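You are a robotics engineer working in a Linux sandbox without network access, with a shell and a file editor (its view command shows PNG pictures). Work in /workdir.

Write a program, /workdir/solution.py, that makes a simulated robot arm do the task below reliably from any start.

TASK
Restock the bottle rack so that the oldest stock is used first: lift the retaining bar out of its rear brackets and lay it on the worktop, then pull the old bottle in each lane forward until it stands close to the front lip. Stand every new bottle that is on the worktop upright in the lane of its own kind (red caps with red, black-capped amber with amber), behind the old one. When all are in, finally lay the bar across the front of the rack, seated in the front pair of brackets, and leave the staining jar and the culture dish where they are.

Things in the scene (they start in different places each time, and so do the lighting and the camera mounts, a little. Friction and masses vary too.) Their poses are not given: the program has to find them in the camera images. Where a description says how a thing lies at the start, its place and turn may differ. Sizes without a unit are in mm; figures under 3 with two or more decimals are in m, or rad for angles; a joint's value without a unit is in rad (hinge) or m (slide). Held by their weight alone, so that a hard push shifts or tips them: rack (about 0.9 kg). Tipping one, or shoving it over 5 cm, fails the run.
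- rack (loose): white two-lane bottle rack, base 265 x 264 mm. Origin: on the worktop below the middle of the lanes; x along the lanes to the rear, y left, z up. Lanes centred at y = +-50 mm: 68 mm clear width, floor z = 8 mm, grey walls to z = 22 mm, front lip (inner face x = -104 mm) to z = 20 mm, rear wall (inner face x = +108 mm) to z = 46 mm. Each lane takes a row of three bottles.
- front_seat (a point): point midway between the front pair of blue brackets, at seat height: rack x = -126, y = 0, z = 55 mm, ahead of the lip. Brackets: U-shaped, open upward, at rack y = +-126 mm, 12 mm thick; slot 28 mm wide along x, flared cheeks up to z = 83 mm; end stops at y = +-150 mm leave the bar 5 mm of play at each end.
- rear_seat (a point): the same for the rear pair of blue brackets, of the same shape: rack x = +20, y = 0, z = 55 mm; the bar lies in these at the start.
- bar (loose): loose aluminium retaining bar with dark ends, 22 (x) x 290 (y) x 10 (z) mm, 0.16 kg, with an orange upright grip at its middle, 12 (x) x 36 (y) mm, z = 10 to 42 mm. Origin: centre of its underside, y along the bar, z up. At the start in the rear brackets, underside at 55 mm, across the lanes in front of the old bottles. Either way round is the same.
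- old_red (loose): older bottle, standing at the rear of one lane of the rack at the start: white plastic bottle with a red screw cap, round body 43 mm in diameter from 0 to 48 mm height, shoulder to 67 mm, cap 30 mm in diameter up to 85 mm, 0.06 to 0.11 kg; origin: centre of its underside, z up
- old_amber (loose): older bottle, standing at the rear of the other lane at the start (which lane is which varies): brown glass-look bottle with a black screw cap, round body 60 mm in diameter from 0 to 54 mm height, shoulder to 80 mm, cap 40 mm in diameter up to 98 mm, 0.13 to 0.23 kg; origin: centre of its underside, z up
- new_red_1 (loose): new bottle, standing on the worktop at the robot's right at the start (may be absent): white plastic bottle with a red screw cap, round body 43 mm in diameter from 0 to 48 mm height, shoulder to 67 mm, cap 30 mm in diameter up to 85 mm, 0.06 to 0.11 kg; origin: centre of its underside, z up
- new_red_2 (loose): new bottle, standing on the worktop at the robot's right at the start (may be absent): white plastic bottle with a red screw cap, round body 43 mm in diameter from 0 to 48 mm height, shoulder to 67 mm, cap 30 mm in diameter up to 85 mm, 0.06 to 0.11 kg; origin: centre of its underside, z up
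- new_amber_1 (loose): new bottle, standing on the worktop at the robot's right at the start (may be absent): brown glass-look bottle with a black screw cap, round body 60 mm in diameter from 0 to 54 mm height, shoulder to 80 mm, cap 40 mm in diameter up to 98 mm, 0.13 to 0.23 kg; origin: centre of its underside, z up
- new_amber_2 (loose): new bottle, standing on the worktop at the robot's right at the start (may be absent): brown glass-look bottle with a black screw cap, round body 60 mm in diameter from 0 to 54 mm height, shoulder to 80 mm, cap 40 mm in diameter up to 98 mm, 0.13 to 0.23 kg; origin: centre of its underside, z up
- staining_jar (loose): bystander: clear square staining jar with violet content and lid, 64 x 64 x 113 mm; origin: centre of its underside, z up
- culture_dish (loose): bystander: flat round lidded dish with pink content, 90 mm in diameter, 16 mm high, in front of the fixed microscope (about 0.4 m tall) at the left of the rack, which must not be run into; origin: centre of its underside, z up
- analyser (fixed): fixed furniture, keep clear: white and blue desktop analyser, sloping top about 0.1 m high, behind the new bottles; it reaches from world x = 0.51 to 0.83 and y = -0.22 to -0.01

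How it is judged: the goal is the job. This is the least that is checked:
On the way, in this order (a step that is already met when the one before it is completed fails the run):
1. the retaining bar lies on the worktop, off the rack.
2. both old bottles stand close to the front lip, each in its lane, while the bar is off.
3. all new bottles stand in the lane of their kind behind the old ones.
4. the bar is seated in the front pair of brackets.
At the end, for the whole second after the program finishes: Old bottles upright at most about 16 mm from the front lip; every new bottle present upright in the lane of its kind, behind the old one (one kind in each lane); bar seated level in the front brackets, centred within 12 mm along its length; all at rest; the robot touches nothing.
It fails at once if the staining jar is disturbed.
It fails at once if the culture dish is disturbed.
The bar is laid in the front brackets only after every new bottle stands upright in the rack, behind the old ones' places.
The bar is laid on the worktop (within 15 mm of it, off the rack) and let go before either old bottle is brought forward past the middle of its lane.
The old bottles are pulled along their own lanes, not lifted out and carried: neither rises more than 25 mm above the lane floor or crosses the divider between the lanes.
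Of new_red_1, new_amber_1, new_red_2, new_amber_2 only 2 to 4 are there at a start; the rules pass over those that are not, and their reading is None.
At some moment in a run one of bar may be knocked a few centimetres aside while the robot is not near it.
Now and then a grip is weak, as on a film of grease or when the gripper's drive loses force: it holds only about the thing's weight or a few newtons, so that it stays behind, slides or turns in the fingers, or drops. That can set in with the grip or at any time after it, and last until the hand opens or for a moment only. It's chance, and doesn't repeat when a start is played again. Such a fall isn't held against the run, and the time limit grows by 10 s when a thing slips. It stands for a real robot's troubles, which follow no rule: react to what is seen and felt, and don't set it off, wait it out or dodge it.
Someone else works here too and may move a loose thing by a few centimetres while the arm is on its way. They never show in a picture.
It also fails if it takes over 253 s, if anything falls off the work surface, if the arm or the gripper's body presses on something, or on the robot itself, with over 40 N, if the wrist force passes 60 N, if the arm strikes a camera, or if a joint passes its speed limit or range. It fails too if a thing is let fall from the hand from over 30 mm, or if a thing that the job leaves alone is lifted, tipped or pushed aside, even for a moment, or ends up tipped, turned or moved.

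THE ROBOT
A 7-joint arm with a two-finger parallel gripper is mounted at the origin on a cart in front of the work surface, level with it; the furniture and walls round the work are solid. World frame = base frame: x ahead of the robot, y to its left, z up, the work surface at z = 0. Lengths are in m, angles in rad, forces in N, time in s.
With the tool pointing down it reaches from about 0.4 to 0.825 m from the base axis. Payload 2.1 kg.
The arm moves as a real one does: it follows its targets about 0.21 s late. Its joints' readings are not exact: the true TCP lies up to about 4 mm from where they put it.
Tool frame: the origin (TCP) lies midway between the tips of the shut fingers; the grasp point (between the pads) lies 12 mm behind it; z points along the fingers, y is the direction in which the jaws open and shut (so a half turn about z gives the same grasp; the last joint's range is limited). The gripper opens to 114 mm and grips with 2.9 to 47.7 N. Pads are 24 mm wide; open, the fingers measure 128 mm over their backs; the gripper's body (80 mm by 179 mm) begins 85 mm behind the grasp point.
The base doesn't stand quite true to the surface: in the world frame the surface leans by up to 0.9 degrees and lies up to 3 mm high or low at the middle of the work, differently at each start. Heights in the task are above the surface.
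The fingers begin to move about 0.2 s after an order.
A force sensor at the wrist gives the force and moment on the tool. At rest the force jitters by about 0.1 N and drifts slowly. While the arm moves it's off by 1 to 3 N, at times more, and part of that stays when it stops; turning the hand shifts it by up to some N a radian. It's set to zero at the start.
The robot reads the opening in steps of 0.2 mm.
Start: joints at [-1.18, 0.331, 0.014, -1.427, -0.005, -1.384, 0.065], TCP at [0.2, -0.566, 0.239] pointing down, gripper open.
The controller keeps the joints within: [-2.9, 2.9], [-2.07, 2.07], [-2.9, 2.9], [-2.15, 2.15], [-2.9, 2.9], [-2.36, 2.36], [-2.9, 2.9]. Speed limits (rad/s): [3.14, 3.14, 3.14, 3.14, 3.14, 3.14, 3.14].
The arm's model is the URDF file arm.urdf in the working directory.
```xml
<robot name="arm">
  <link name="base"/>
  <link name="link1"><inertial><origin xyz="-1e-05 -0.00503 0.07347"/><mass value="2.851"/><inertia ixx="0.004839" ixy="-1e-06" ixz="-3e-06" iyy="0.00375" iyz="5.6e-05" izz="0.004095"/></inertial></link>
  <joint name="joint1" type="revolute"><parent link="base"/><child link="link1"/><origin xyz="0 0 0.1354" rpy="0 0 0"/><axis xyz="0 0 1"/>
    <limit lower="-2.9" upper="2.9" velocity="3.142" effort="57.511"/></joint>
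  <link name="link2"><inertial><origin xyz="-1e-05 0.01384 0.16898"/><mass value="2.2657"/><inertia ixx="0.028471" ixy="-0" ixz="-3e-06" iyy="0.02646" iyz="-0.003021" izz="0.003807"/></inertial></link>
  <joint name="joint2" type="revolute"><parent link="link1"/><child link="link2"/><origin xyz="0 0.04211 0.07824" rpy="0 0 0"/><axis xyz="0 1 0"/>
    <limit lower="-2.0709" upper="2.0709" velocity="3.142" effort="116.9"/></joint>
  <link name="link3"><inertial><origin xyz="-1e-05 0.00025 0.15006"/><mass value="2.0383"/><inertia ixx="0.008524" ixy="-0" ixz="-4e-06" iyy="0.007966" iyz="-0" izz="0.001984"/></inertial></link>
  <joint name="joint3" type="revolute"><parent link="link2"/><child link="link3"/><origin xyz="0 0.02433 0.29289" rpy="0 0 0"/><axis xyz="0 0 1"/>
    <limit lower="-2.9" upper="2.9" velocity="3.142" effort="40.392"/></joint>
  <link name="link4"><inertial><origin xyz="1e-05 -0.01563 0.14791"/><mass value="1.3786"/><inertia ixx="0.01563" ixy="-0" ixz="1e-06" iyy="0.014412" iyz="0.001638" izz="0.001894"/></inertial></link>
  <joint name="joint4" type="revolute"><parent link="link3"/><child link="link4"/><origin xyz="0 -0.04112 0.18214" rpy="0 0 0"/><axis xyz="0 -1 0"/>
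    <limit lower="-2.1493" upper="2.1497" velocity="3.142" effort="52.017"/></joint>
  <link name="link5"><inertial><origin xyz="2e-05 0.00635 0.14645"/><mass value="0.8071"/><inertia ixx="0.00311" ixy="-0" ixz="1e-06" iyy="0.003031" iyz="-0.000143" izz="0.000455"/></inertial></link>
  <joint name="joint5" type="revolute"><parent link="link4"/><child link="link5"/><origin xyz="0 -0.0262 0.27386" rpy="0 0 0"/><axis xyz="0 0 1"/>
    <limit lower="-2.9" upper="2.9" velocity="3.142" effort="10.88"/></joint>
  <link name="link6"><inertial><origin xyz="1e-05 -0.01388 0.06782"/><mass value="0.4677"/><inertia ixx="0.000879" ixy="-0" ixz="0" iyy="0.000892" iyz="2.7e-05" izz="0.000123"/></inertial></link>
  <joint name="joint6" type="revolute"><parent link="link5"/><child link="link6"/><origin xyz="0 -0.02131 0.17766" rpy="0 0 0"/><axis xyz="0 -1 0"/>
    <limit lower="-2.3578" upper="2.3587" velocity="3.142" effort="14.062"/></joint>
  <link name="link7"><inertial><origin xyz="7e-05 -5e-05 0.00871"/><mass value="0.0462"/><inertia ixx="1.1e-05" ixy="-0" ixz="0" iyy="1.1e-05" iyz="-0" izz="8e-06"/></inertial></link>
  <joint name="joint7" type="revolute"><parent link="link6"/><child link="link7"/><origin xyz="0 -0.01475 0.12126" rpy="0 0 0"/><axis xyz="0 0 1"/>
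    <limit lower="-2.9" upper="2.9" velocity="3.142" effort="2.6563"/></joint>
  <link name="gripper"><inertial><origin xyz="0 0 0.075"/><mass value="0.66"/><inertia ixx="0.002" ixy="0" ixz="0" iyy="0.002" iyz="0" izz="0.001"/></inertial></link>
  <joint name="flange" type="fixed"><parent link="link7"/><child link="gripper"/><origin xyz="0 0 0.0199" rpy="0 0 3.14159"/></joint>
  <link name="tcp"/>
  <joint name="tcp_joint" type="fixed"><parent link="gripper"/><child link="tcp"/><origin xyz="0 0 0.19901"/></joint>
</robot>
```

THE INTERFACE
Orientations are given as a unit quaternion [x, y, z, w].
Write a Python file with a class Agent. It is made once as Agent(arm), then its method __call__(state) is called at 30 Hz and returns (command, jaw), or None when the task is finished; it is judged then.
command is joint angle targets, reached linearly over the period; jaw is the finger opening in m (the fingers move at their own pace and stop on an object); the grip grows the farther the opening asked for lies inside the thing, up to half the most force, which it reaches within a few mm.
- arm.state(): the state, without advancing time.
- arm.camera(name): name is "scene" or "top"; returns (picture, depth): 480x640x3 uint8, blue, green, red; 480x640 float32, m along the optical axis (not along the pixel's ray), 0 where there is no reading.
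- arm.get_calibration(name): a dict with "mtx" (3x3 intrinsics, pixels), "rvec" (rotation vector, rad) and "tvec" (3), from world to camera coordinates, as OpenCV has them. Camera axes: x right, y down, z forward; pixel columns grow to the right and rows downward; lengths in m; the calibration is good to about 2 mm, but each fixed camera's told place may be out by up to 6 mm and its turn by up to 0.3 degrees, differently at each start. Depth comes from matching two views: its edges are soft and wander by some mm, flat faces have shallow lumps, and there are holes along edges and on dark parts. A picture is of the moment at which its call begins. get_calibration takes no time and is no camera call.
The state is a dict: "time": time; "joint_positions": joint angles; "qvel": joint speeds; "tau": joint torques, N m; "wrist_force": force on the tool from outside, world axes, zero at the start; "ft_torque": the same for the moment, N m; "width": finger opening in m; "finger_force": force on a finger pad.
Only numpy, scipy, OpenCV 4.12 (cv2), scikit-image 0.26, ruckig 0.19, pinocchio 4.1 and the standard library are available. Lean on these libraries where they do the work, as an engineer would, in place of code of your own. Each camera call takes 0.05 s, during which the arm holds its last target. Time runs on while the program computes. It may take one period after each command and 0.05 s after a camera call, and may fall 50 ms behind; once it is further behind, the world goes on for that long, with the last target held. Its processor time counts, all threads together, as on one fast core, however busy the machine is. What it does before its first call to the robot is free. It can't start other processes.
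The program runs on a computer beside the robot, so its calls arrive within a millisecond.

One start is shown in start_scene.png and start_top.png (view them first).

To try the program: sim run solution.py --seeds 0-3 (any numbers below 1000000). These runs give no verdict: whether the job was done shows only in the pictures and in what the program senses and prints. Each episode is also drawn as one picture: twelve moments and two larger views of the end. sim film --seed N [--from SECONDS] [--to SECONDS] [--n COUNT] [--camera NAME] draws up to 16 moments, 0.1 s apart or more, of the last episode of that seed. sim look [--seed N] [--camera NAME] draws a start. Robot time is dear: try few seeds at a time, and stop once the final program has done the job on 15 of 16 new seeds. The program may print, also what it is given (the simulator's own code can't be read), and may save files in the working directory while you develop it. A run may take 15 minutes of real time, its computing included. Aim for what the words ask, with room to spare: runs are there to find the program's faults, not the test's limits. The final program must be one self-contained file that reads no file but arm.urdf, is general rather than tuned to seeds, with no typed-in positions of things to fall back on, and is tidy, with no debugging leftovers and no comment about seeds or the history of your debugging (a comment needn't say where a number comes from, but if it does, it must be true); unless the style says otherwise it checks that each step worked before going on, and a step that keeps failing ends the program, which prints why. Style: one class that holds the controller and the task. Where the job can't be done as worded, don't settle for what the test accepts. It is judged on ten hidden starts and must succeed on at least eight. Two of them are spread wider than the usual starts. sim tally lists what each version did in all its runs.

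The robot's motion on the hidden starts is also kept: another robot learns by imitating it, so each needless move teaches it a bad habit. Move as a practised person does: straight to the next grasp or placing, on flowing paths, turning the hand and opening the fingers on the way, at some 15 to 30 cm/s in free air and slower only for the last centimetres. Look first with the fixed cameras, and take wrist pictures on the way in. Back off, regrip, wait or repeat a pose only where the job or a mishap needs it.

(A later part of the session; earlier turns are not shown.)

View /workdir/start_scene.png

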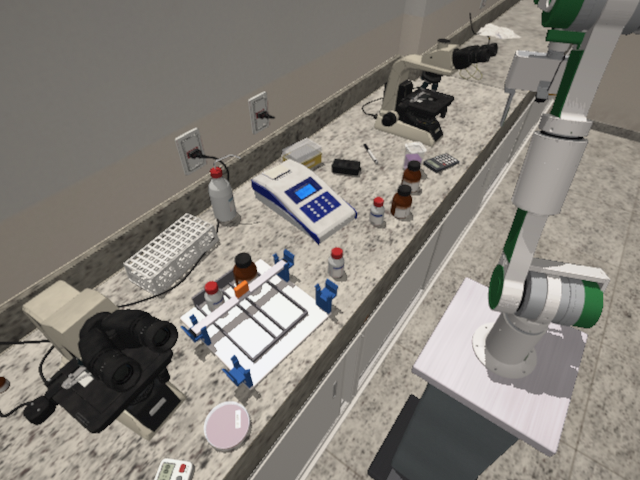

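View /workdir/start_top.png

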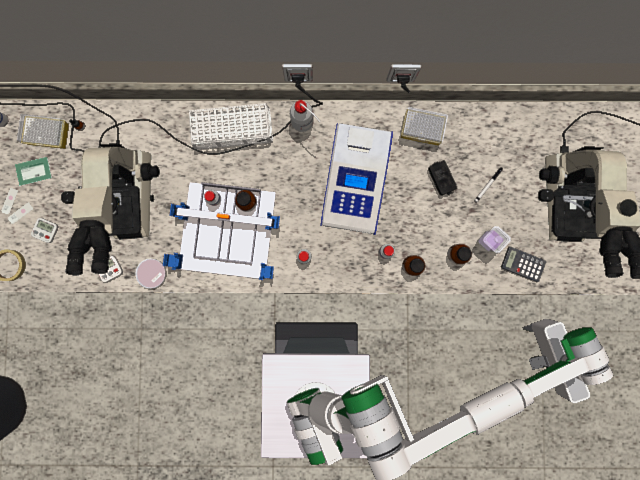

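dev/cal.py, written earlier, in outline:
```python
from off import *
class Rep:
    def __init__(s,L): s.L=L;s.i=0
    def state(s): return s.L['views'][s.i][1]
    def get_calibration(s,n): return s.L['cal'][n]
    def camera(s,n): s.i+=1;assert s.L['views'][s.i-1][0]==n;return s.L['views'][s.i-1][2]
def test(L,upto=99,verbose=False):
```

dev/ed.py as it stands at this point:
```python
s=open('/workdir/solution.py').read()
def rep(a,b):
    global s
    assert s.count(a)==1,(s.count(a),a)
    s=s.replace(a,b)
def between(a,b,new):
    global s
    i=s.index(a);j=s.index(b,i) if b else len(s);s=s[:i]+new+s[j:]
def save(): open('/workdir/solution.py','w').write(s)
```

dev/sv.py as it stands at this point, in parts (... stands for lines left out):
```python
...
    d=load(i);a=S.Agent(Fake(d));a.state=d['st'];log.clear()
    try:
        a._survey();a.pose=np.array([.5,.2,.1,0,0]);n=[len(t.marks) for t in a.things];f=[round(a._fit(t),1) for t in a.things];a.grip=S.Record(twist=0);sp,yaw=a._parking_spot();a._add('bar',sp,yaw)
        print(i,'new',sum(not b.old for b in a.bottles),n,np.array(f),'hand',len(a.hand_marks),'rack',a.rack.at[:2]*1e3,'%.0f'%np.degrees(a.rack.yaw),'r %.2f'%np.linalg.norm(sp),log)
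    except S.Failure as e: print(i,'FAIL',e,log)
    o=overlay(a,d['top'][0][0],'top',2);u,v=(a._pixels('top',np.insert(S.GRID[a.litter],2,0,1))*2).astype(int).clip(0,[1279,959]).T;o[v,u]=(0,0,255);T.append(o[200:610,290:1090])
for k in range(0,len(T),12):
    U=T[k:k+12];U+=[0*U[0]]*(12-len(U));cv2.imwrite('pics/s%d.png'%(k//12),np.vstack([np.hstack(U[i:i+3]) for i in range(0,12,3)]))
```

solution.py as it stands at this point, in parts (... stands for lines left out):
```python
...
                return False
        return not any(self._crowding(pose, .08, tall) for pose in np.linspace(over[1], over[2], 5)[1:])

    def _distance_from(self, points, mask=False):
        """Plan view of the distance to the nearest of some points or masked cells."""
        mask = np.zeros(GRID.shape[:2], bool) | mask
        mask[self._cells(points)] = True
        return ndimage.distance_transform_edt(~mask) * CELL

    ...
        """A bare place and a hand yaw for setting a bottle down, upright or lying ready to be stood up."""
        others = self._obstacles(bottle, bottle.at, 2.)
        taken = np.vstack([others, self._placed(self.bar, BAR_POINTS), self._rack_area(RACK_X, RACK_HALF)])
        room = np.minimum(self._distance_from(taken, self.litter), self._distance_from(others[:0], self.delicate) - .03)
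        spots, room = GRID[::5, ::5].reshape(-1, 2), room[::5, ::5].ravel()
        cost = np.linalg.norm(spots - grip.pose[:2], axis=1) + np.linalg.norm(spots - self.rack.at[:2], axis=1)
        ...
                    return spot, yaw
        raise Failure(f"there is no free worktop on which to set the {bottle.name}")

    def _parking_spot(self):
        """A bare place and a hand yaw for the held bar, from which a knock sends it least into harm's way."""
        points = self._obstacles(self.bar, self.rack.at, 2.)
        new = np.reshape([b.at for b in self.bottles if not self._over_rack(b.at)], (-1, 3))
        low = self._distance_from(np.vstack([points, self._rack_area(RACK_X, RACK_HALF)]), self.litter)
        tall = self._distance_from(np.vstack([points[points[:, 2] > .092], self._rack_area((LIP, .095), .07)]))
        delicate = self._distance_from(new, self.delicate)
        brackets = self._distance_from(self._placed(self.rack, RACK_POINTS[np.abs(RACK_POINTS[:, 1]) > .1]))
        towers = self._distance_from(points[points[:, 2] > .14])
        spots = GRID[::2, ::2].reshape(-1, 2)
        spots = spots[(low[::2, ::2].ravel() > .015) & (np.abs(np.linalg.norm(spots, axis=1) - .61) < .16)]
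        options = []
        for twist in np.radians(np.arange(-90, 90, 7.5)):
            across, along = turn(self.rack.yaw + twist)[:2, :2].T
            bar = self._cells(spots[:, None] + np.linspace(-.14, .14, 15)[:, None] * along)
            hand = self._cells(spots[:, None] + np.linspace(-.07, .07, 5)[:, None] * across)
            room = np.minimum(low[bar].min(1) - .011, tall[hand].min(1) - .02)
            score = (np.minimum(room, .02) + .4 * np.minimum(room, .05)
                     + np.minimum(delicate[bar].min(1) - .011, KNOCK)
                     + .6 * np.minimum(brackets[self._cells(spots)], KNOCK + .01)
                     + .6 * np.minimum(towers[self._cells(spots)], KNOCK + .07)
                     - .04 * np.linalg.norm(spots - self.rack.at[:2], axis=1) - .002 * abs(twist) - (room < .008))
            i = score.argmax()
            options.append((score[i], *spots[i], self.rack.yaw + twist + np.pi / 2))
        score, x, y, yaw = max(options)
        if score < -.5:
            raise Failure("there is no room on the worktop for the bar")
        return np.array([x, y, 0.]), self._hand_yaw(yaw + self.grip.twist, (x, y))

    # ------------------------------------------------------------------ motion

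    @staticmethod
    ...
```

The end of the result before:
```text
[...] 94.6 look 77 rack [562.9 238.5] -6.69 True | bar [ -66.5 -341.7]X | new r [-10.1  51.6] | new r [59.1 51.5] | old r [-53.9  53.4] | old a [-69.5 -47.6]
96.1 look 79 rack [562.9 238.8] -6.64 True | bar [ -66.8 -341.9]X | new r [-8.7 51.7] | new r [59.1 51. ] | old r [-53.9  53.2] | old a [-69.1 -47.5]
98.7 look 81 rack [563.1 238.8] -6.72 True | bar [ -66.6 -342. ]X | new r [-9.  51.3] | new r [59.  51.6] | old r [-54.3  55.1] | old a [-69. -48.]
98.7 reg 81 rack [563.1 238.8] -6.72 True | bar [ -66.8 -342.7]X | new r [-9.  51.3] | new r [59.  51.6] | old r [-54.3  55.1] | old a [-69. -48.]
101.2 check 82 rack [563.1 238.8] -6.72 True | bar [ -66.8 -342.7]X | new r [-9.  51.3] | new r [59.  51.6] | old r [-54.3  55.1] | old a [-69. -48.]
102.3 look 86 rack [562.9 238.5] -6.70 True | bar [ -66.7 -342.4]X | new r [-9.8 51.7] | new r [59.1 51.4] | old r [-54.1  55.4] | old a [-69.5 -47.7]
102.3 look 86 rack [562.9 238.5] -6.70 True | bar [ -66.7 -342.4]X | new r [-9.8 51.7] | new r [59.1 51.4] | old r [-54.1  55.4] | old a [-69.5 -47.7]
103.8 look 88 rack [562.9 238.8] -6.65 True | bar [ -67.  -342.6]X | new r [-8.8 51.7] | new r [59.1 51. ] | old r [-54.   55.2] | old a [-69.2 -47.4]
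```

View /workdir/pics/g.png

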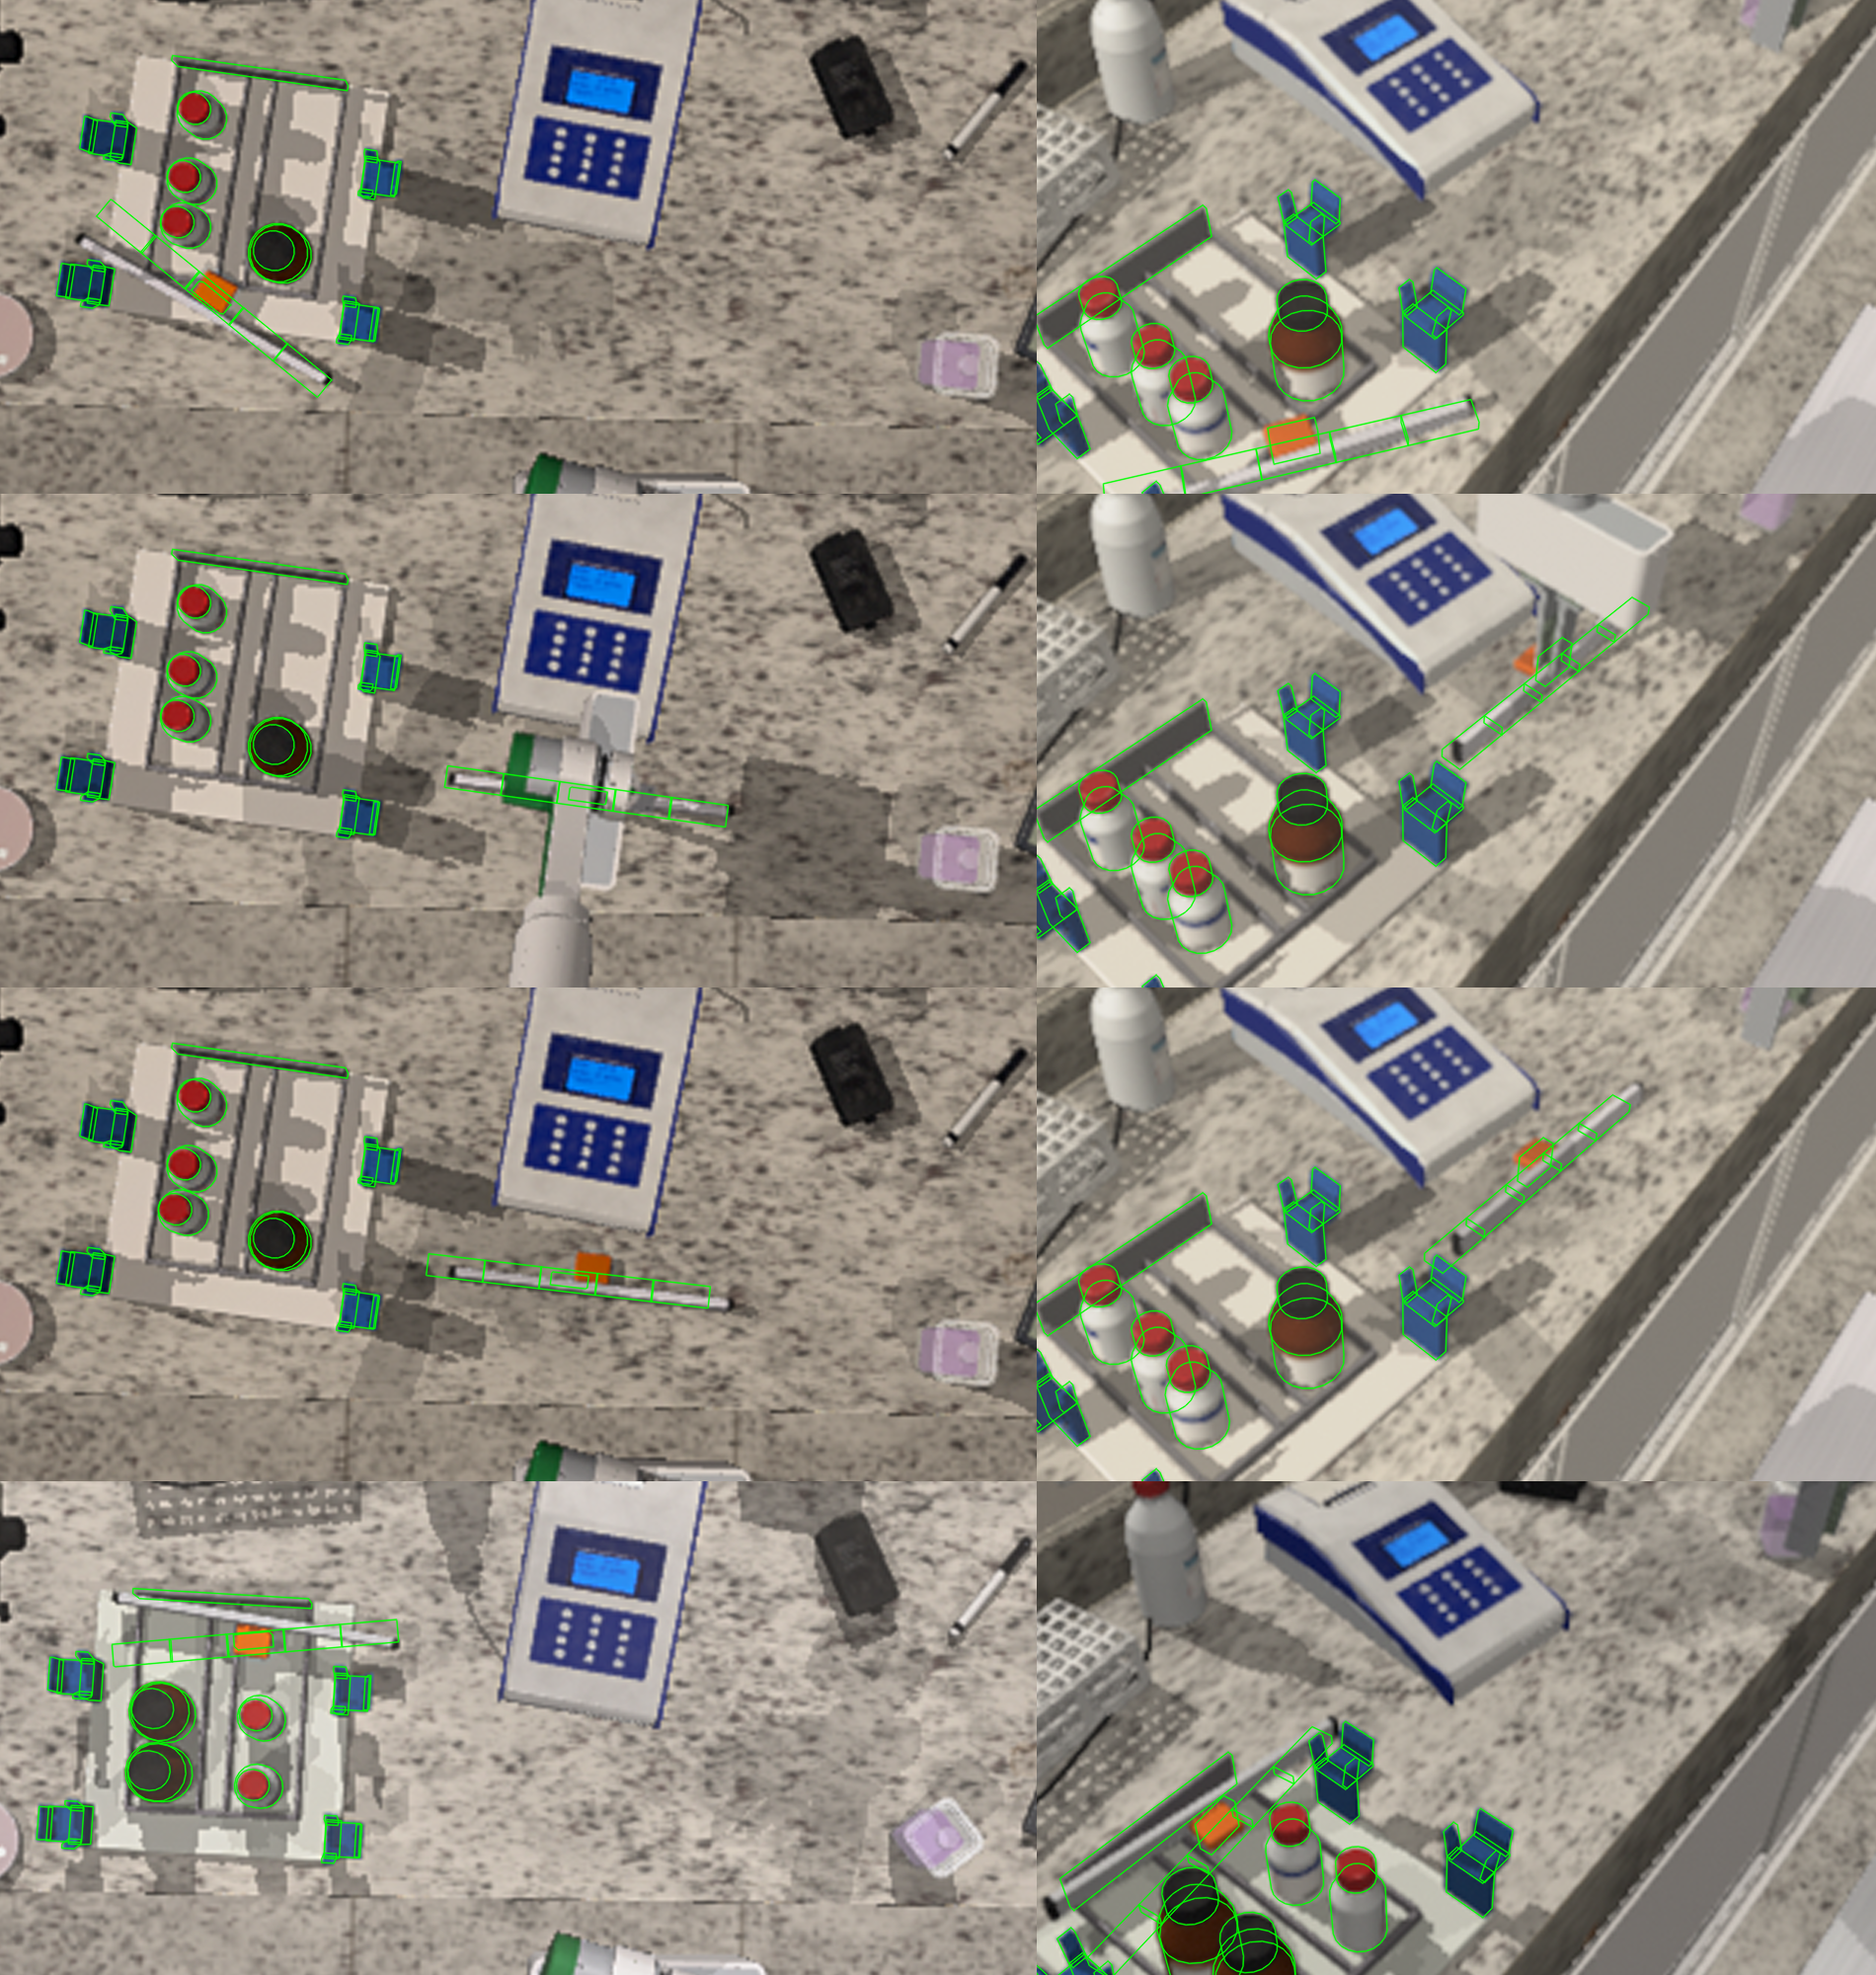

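```bash
cd /workdir; cat > dev/t6.py <<'E'
from cal import *
np.set_printoptions(precision=0)
for i in (26,14,0,33):
    d=load(i);a=S.Agent(Fake(d));a.state=d['st'];a._survey();top=a._view('top');a._relief(top);sc=a._view('scene');a._relief(sc)
    for v in top,sc:
        P=v.points.reshape(-1,3);P=P[(P[:,1]>.42)&(P[:,1]<.75)]
        print(i,v.name,'rack',a.rack.at*1e3)
        if i==26:
          for z in .1,.2,.3,.35: print('  z>',z,np.array([np.sort(np.r_[P[(P[:,2]>z)&(abs(P[:,0]-x)<.025),1],[.999]*3])[2] for x in np.arange(.35,.85,.05)])*1e3)
        else: print('  ',np.sort(P[(P[:,2]>.25)&(P[:,0]>.3)&(P[:,0]<.8),1])[2]*1e3)
L=run(68999);e=[e for e in L['ev'] if e[1]=='look'];print([(round(x[0],1),(x[5][:3]*1e3).round()) for x in e[:7]],e[0][4][0]['at'])
E
python3 dev/t6.py; python3 - <<'E'
import sys;sys.path.insert(0,'dev')
from cal import *
L=run(68999);e=[e for e in L['ev'] if e[1]=='look'][5];ims=[L['views'][e[2]-k][2][0] for k in(2,1)]
cv2.imwrite('pics/g.png',np.hstack([cv2.resize(ims[0][120:360,60:330],None,fx=3.5,fy=3.5,interpolation=2),cv2.resize(ims[1][170:410,60:330],None,fx=3.5,fy=3.5,interpolation=2)]))
E
```

View /workdir/pics/g.png

```text
26 top rack [511. 287.   0.]
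  z> 0.1 [999. 514. 511. 494. 496. 499. 530. 537. 543. 999.]
  z> 0.2 [999. 514. 511. 525. 523. 530. 543. 537. 999. 999.]
  z> 0.3 [999. 514. 511. 525. 523. 531. 999. 999. 999. 999.]
  z> 0.35 [999. 514. 525. 999. 999. 999. 999. 999. 999. 999.]
26 scene rack [511. 287.   0.]
  z> 0.1 [999. 495. 504. 483. 471. 462. 529. 530. 563. 999.]
  z> 0.2 [999. 495. 504. 509. 477. 522. 530. 530. 569. 999.]
  z> 0.3 [999. 495. 504. 509. 520. 525. 999. 999. 999. 999.]
  z> 0.35 [999. 502. 512. 999. 999. 999. 999. 999. 999. 999.]
14 top rack [513. 285.   0.]
   505.8268170069765
14 scene rack [513. 285.   0.]
   494.39535214131644
0 top rack [535. 266.   0.]
   507.2165243989176
0 scene rack [535. 266.   0.]
   498.0114579505515
33 top rack [505. 222.   0.]
   509.0505662997151
33 scene rack [505. 222.   0.]
   493.86421415415174
[(5.2, array([531., 302.,  85.])), (8.6, array([712., 169.,  32.])), (11.6, array([577., 240.,  44.])), (13.5, array([427., 260.,  45.])), (16.3, array([591., 339.,  48.])), (18.2, array([447., 357.,  49.])), (21.6, array([431., -18.,  36.]))] [1. 0. 0.]
```

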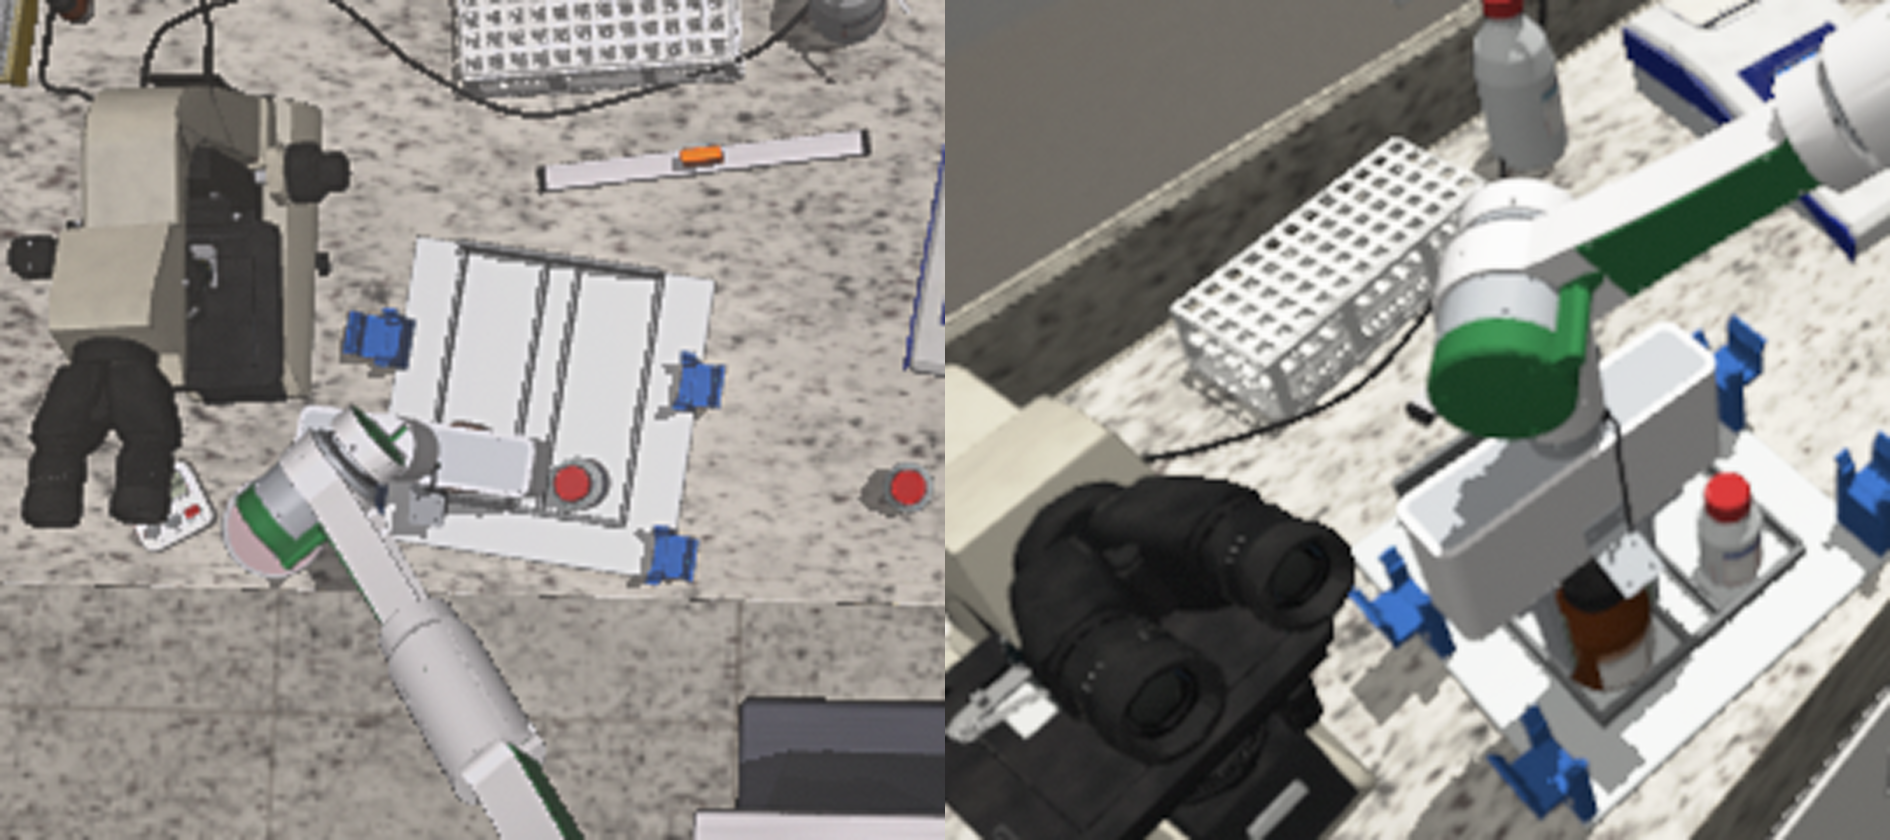

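```bash
cd /workdir/dev; python3 - <<'E'
from ed import *
rep('''        brackets = self._distance_from(self._placed(self.rack, RACK_POINTS[np.abs(RACK_POINTS[:, 1]) > .1]))
''','''        rack = self._distance_from(self._rack_area(RACK_X, RACK_HALF))
''')
rep('''        low = self._distance_from(np.vstack([points, self._rack_area(RACK_X, RACK_HALF)]), self.litter)
''','''        low = self._distance_from(points, self.litter)
''')
rep('''            room = np.minimum(low[bar].min(1) - .011, tall[hand].min(1) - .02)
''','''            off_rack = rack[bar].min(1) - .011
            room = np.min([off_rack, low[bar].min(1) - .011, tall[hand].min(1) - .02], axis=0)
''')
rep('''                     + .6 * np.minimum(brackets[self._cells(spots)], KNOCK + .01)
''','''                     + 1.5 * np.minimum(off_rack, .045) + .5 * np.minimum(off_rack, KNOCK)
''')
save()
E
cd ..; sed -i "s/'r %.2f'%np.linalg.norm(sp),log/'r %.2f'%np.linalg.norm(sp),'P',a._on_rack(sp)[:2].round(3)*1e3/" dev/sv.py;  python3 dev/sv.py 0 48 | sed 's/ new.*P//' | tr '\n' ';'; python3 -c "
import cv2,numpy as np
cv2.imwrite('pics/g.png',cv2.resize(np.vstack([np.hstack([cv2.imread('pics/s%d.png'%(i+j)) for j in (0,1)]) for i in (0,2)]),None,fx=.48,fy=.48,interpolation=cv2.INTER_AREA))"
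```

View /workdir/pics/g.png

```text
0 [ 117. -559.];1 [ -59. -653.];2 [208. -38.];3 [  47. -252.];4 [  24. -467.];5 [  20. -614.];6 [  60. -594.];7 [  67. -578.];8 [   4. -505.];9 [ 230. -106.];10 [  16. -510.];11 [ 102. -636.];12 [208. -14.];13 [  62. -500.];14 [  77. -239.];15 [  54. -241.];16 [  16. -650.];17 [  17. -251.];18 [  95. -537.];19 [ -37. -626.];20 [  44. -423.];21 [  45. -576.];22 [  28. -604.];23 [213. -15.];24 [   5. -468.];25 [ -71. -649.];26 [ 227. -112.];27 [-121. -620.];28 [ -21. -554.];29 [  54. -487.];30 [  35. -611.];31 [ 100. -613.];32 [ -46. -602.];33 [222. -67.];34 [ -57. -425.];35 [  57. -489.];36 [ -76. -642.];37 [198.   5.];38 [213. -20.];39 [212.  19.];40 [  -3. -621.];41 [-105. -459.];42 [216. -59.];43 [ -62. -662.];44 [  68. -576.];45 [209. -67.];46 [208.  32.];47 [208.  52.];
```

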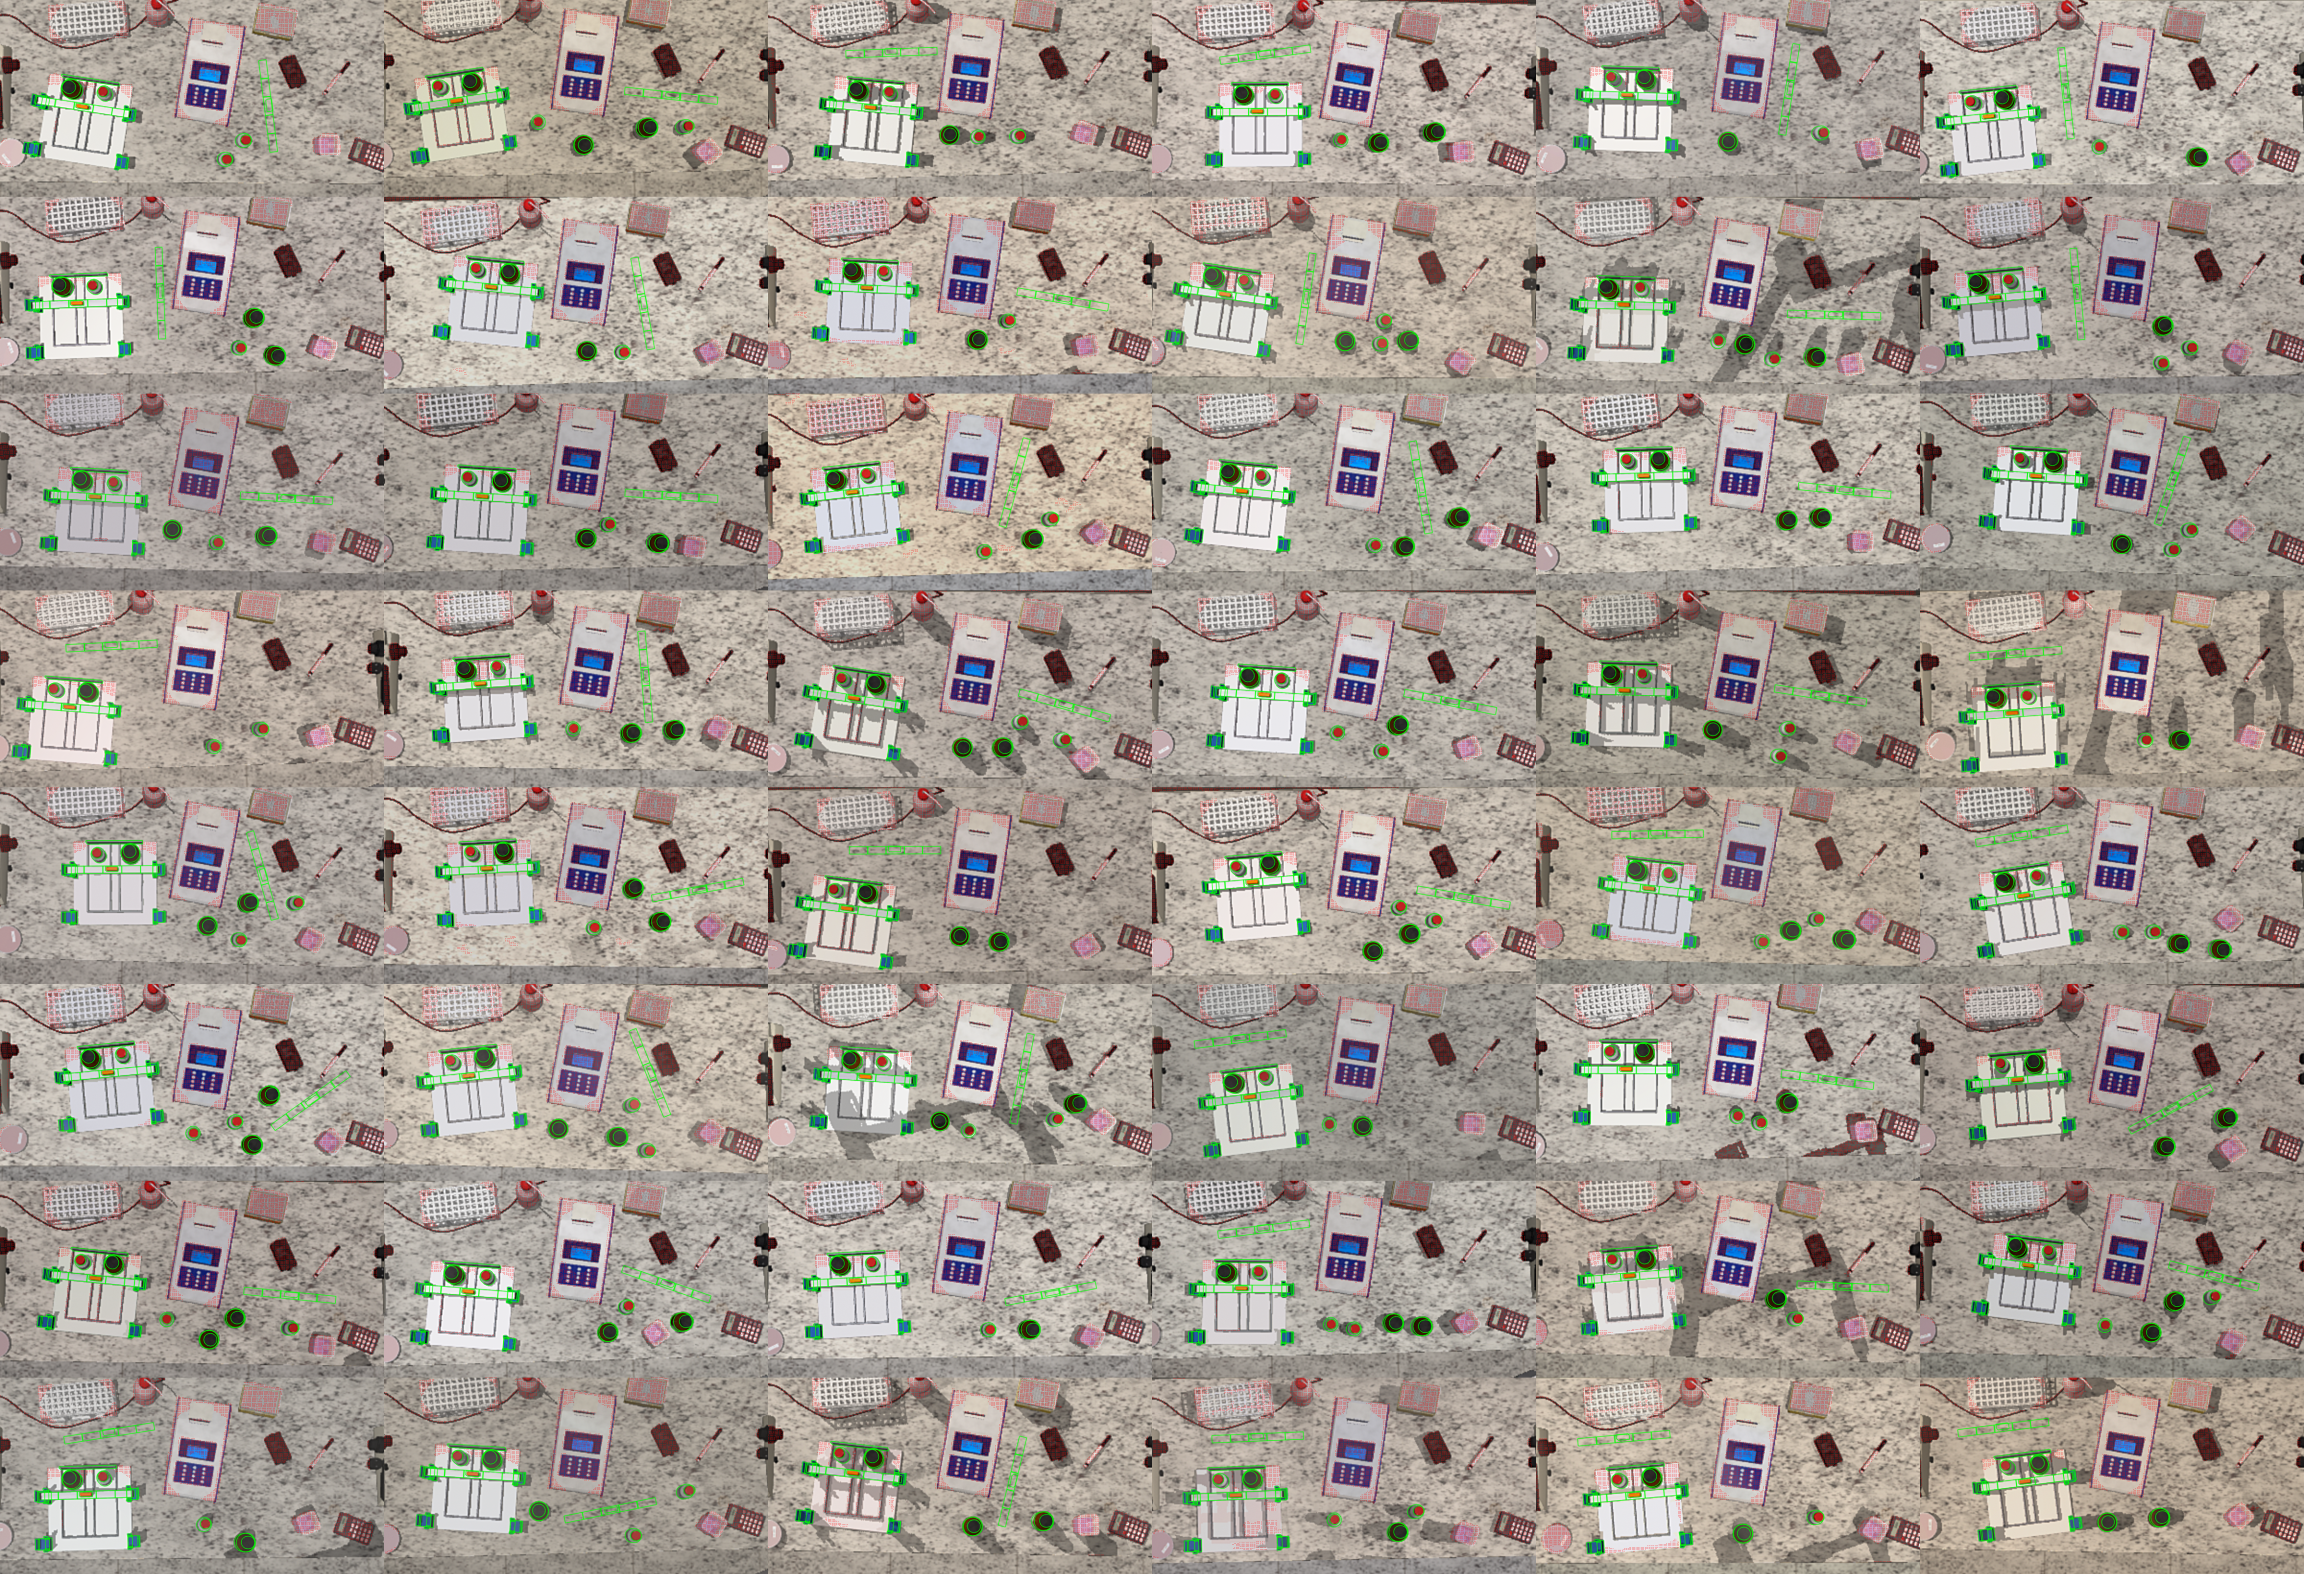

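```bash
cd /workdir/dev; python3 - <<'E'
from ed import *
between('''    def _parking_spot(self):''','''    # ------------------------------------------------------------------ motion''','''    def _parking_spot(self):
        """A bare place and a hand yaw for the held bar, from which a knock sends it least into harm's way."""
        points = self._obstacles(self.bar, self.rack.at, 2.)
        anything, delicate = self._distance_from(points, self.litter), self._distance_from(mask=self.delicate)
        rack = self._distance_from(self._rack_area(RACK_X, RACK_HALF))
        bottles = self._distance_from([b.at for b in self.bottles])
        tall = self._distance_from(np.vstack([points[points[:, 2] > .092], self._rack_area((LIP, .095), .07)]))
        towers = self._distance_from(points[points[:, 2] > .14])
        spots = GRID[::2, ::2].reshape(-1, 2)
        spots = spots[(anything[self._cells(spots)] > .015) & (np.abs(np.linalg.norm(spots, axis=1) - .61) < .16)]
        options = []
        for twist in np.radians(np.arange(-90, 90, 7.5)):
            across, along = turn(self.rack.yaw + twist)[:2, :2].T
            bar = self._cells(spots[:, None] + np.linspace(-.14, .14, 15)[:, None] * along)
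            hand = self._cells(spots[:, None] + np.linspace(-.07, .07, 5)[:, None] * across)
            off_any, off_rack, off_bottles, off_delicate = (distance[bar].min(1) - .011
                                                            for distance in (anything, rack, bottles, delicate))
            room = np.min([off_any, off_rack, tall[hand].min(1) - .02], axis=0)
            wishes = ((1., room, .02), (.4, room, .05), (1.5, off_rack, .045), (.8, off_bottles, KNOCK + .02),
                      (3., off_delicate, KNOCK), (.6, towers[self._cells(spots)], KNOCK + .07))
            score = sum(weight * np.minimum(clearance, enough) for weight, clearance, enough in wishes)
            score -= .04 * np.linalg.norm(spots - self.rack.at[:2], axis=1) + .002 * abs(twist) + (room < .008)
            options.append((score.max(), *spots[score.argmax()], self.rack.yaw + twist + np.pi / 2))
        score, x, y, yaw = max(options)
        if score < -.3:
            raise Failure("there is no room on the worktop for the bar")
        return np.array([x, y, 0.]), self._hand_yaw(yaw + self.grip.twist, (x, y))

''')
rep('''    def _distance_from(self, points, mask=False):''','''    def _distance_from(self, points=(), mask=False):''')
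rep("mask[self._cells(points)] = True","mask[self._cells(np.reshape(points, (-1, 3)))] = True")
rep("self._distance_from(others[:0], self.delicate)","self._distance_from(mask=self.delicate)")
save()
E
cd ..; cat >> dev/sv.py <<'E'
cv2.imwrite('pics/g.png',cv2.resize(np.vstack([np.hstack(T[i:i+6]) for i in range(0,48,6)]),None,fx=.48,fy=.48,interpolation=cv2.INTER_AREA))
E
sed -i "s/o\[v,u\]=(0,0,255);/o[v,u]=(0,0,255);u,v=(a._pixels('top',np.insert(S.GRID[a.delicate],2,0,1))*2).astype(int).clip(0,[1279,959]).T;o[v,u]=(255,0,0);/" dev/sv.py; python3 dev/sv.py 0 48 | sed 's/ new.*P//' | tr '\n' ';'
```

View /workdir/pics/g.png

```text
0 [  82. -216.];1 [ 182. -129.];2 [214. -21.];3 [  40. -220.];4 [  34. -482.];5 [  21. -630.];6 [200. -28.];7 [  67. -578.];8 [   5. -216.];9 [219. -83.];10 [  16. -510.];11 [ 107. -215.];12 [208. -14.];13 [  62. -500.];14 [  77. -239.];15 [  51. -217.];16 [202. -56.];17 [ -13. -225.];18 [  76. -217.];19 [ -29. -626.];20 [  52. -422.];21 [  45. -592.];22 [  28. -604.];23 [217. -95.];24 [ -5. 197.];25 [ -80. -536.];26 [216. -89.];27 [ -41. -628.];28 [ -45. -672.];29 [  54. -487.];30 [  44. -618.];31 [201. -56.];32 [ -39. -611.];33 [222. -83.];34 [  95. -516.];35 [  89. -494.];36 [ -62. -659.];37 [198.   5.];38 [204.  86.];39 [216. -78.];40 [   5. -613.];41 [ -20. -493.];42 [216. -51.];43 [ -65. -686.];44 [  68. -576.];45 [209. -91.];46 [210. -32.];47 [208.   4.];
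```

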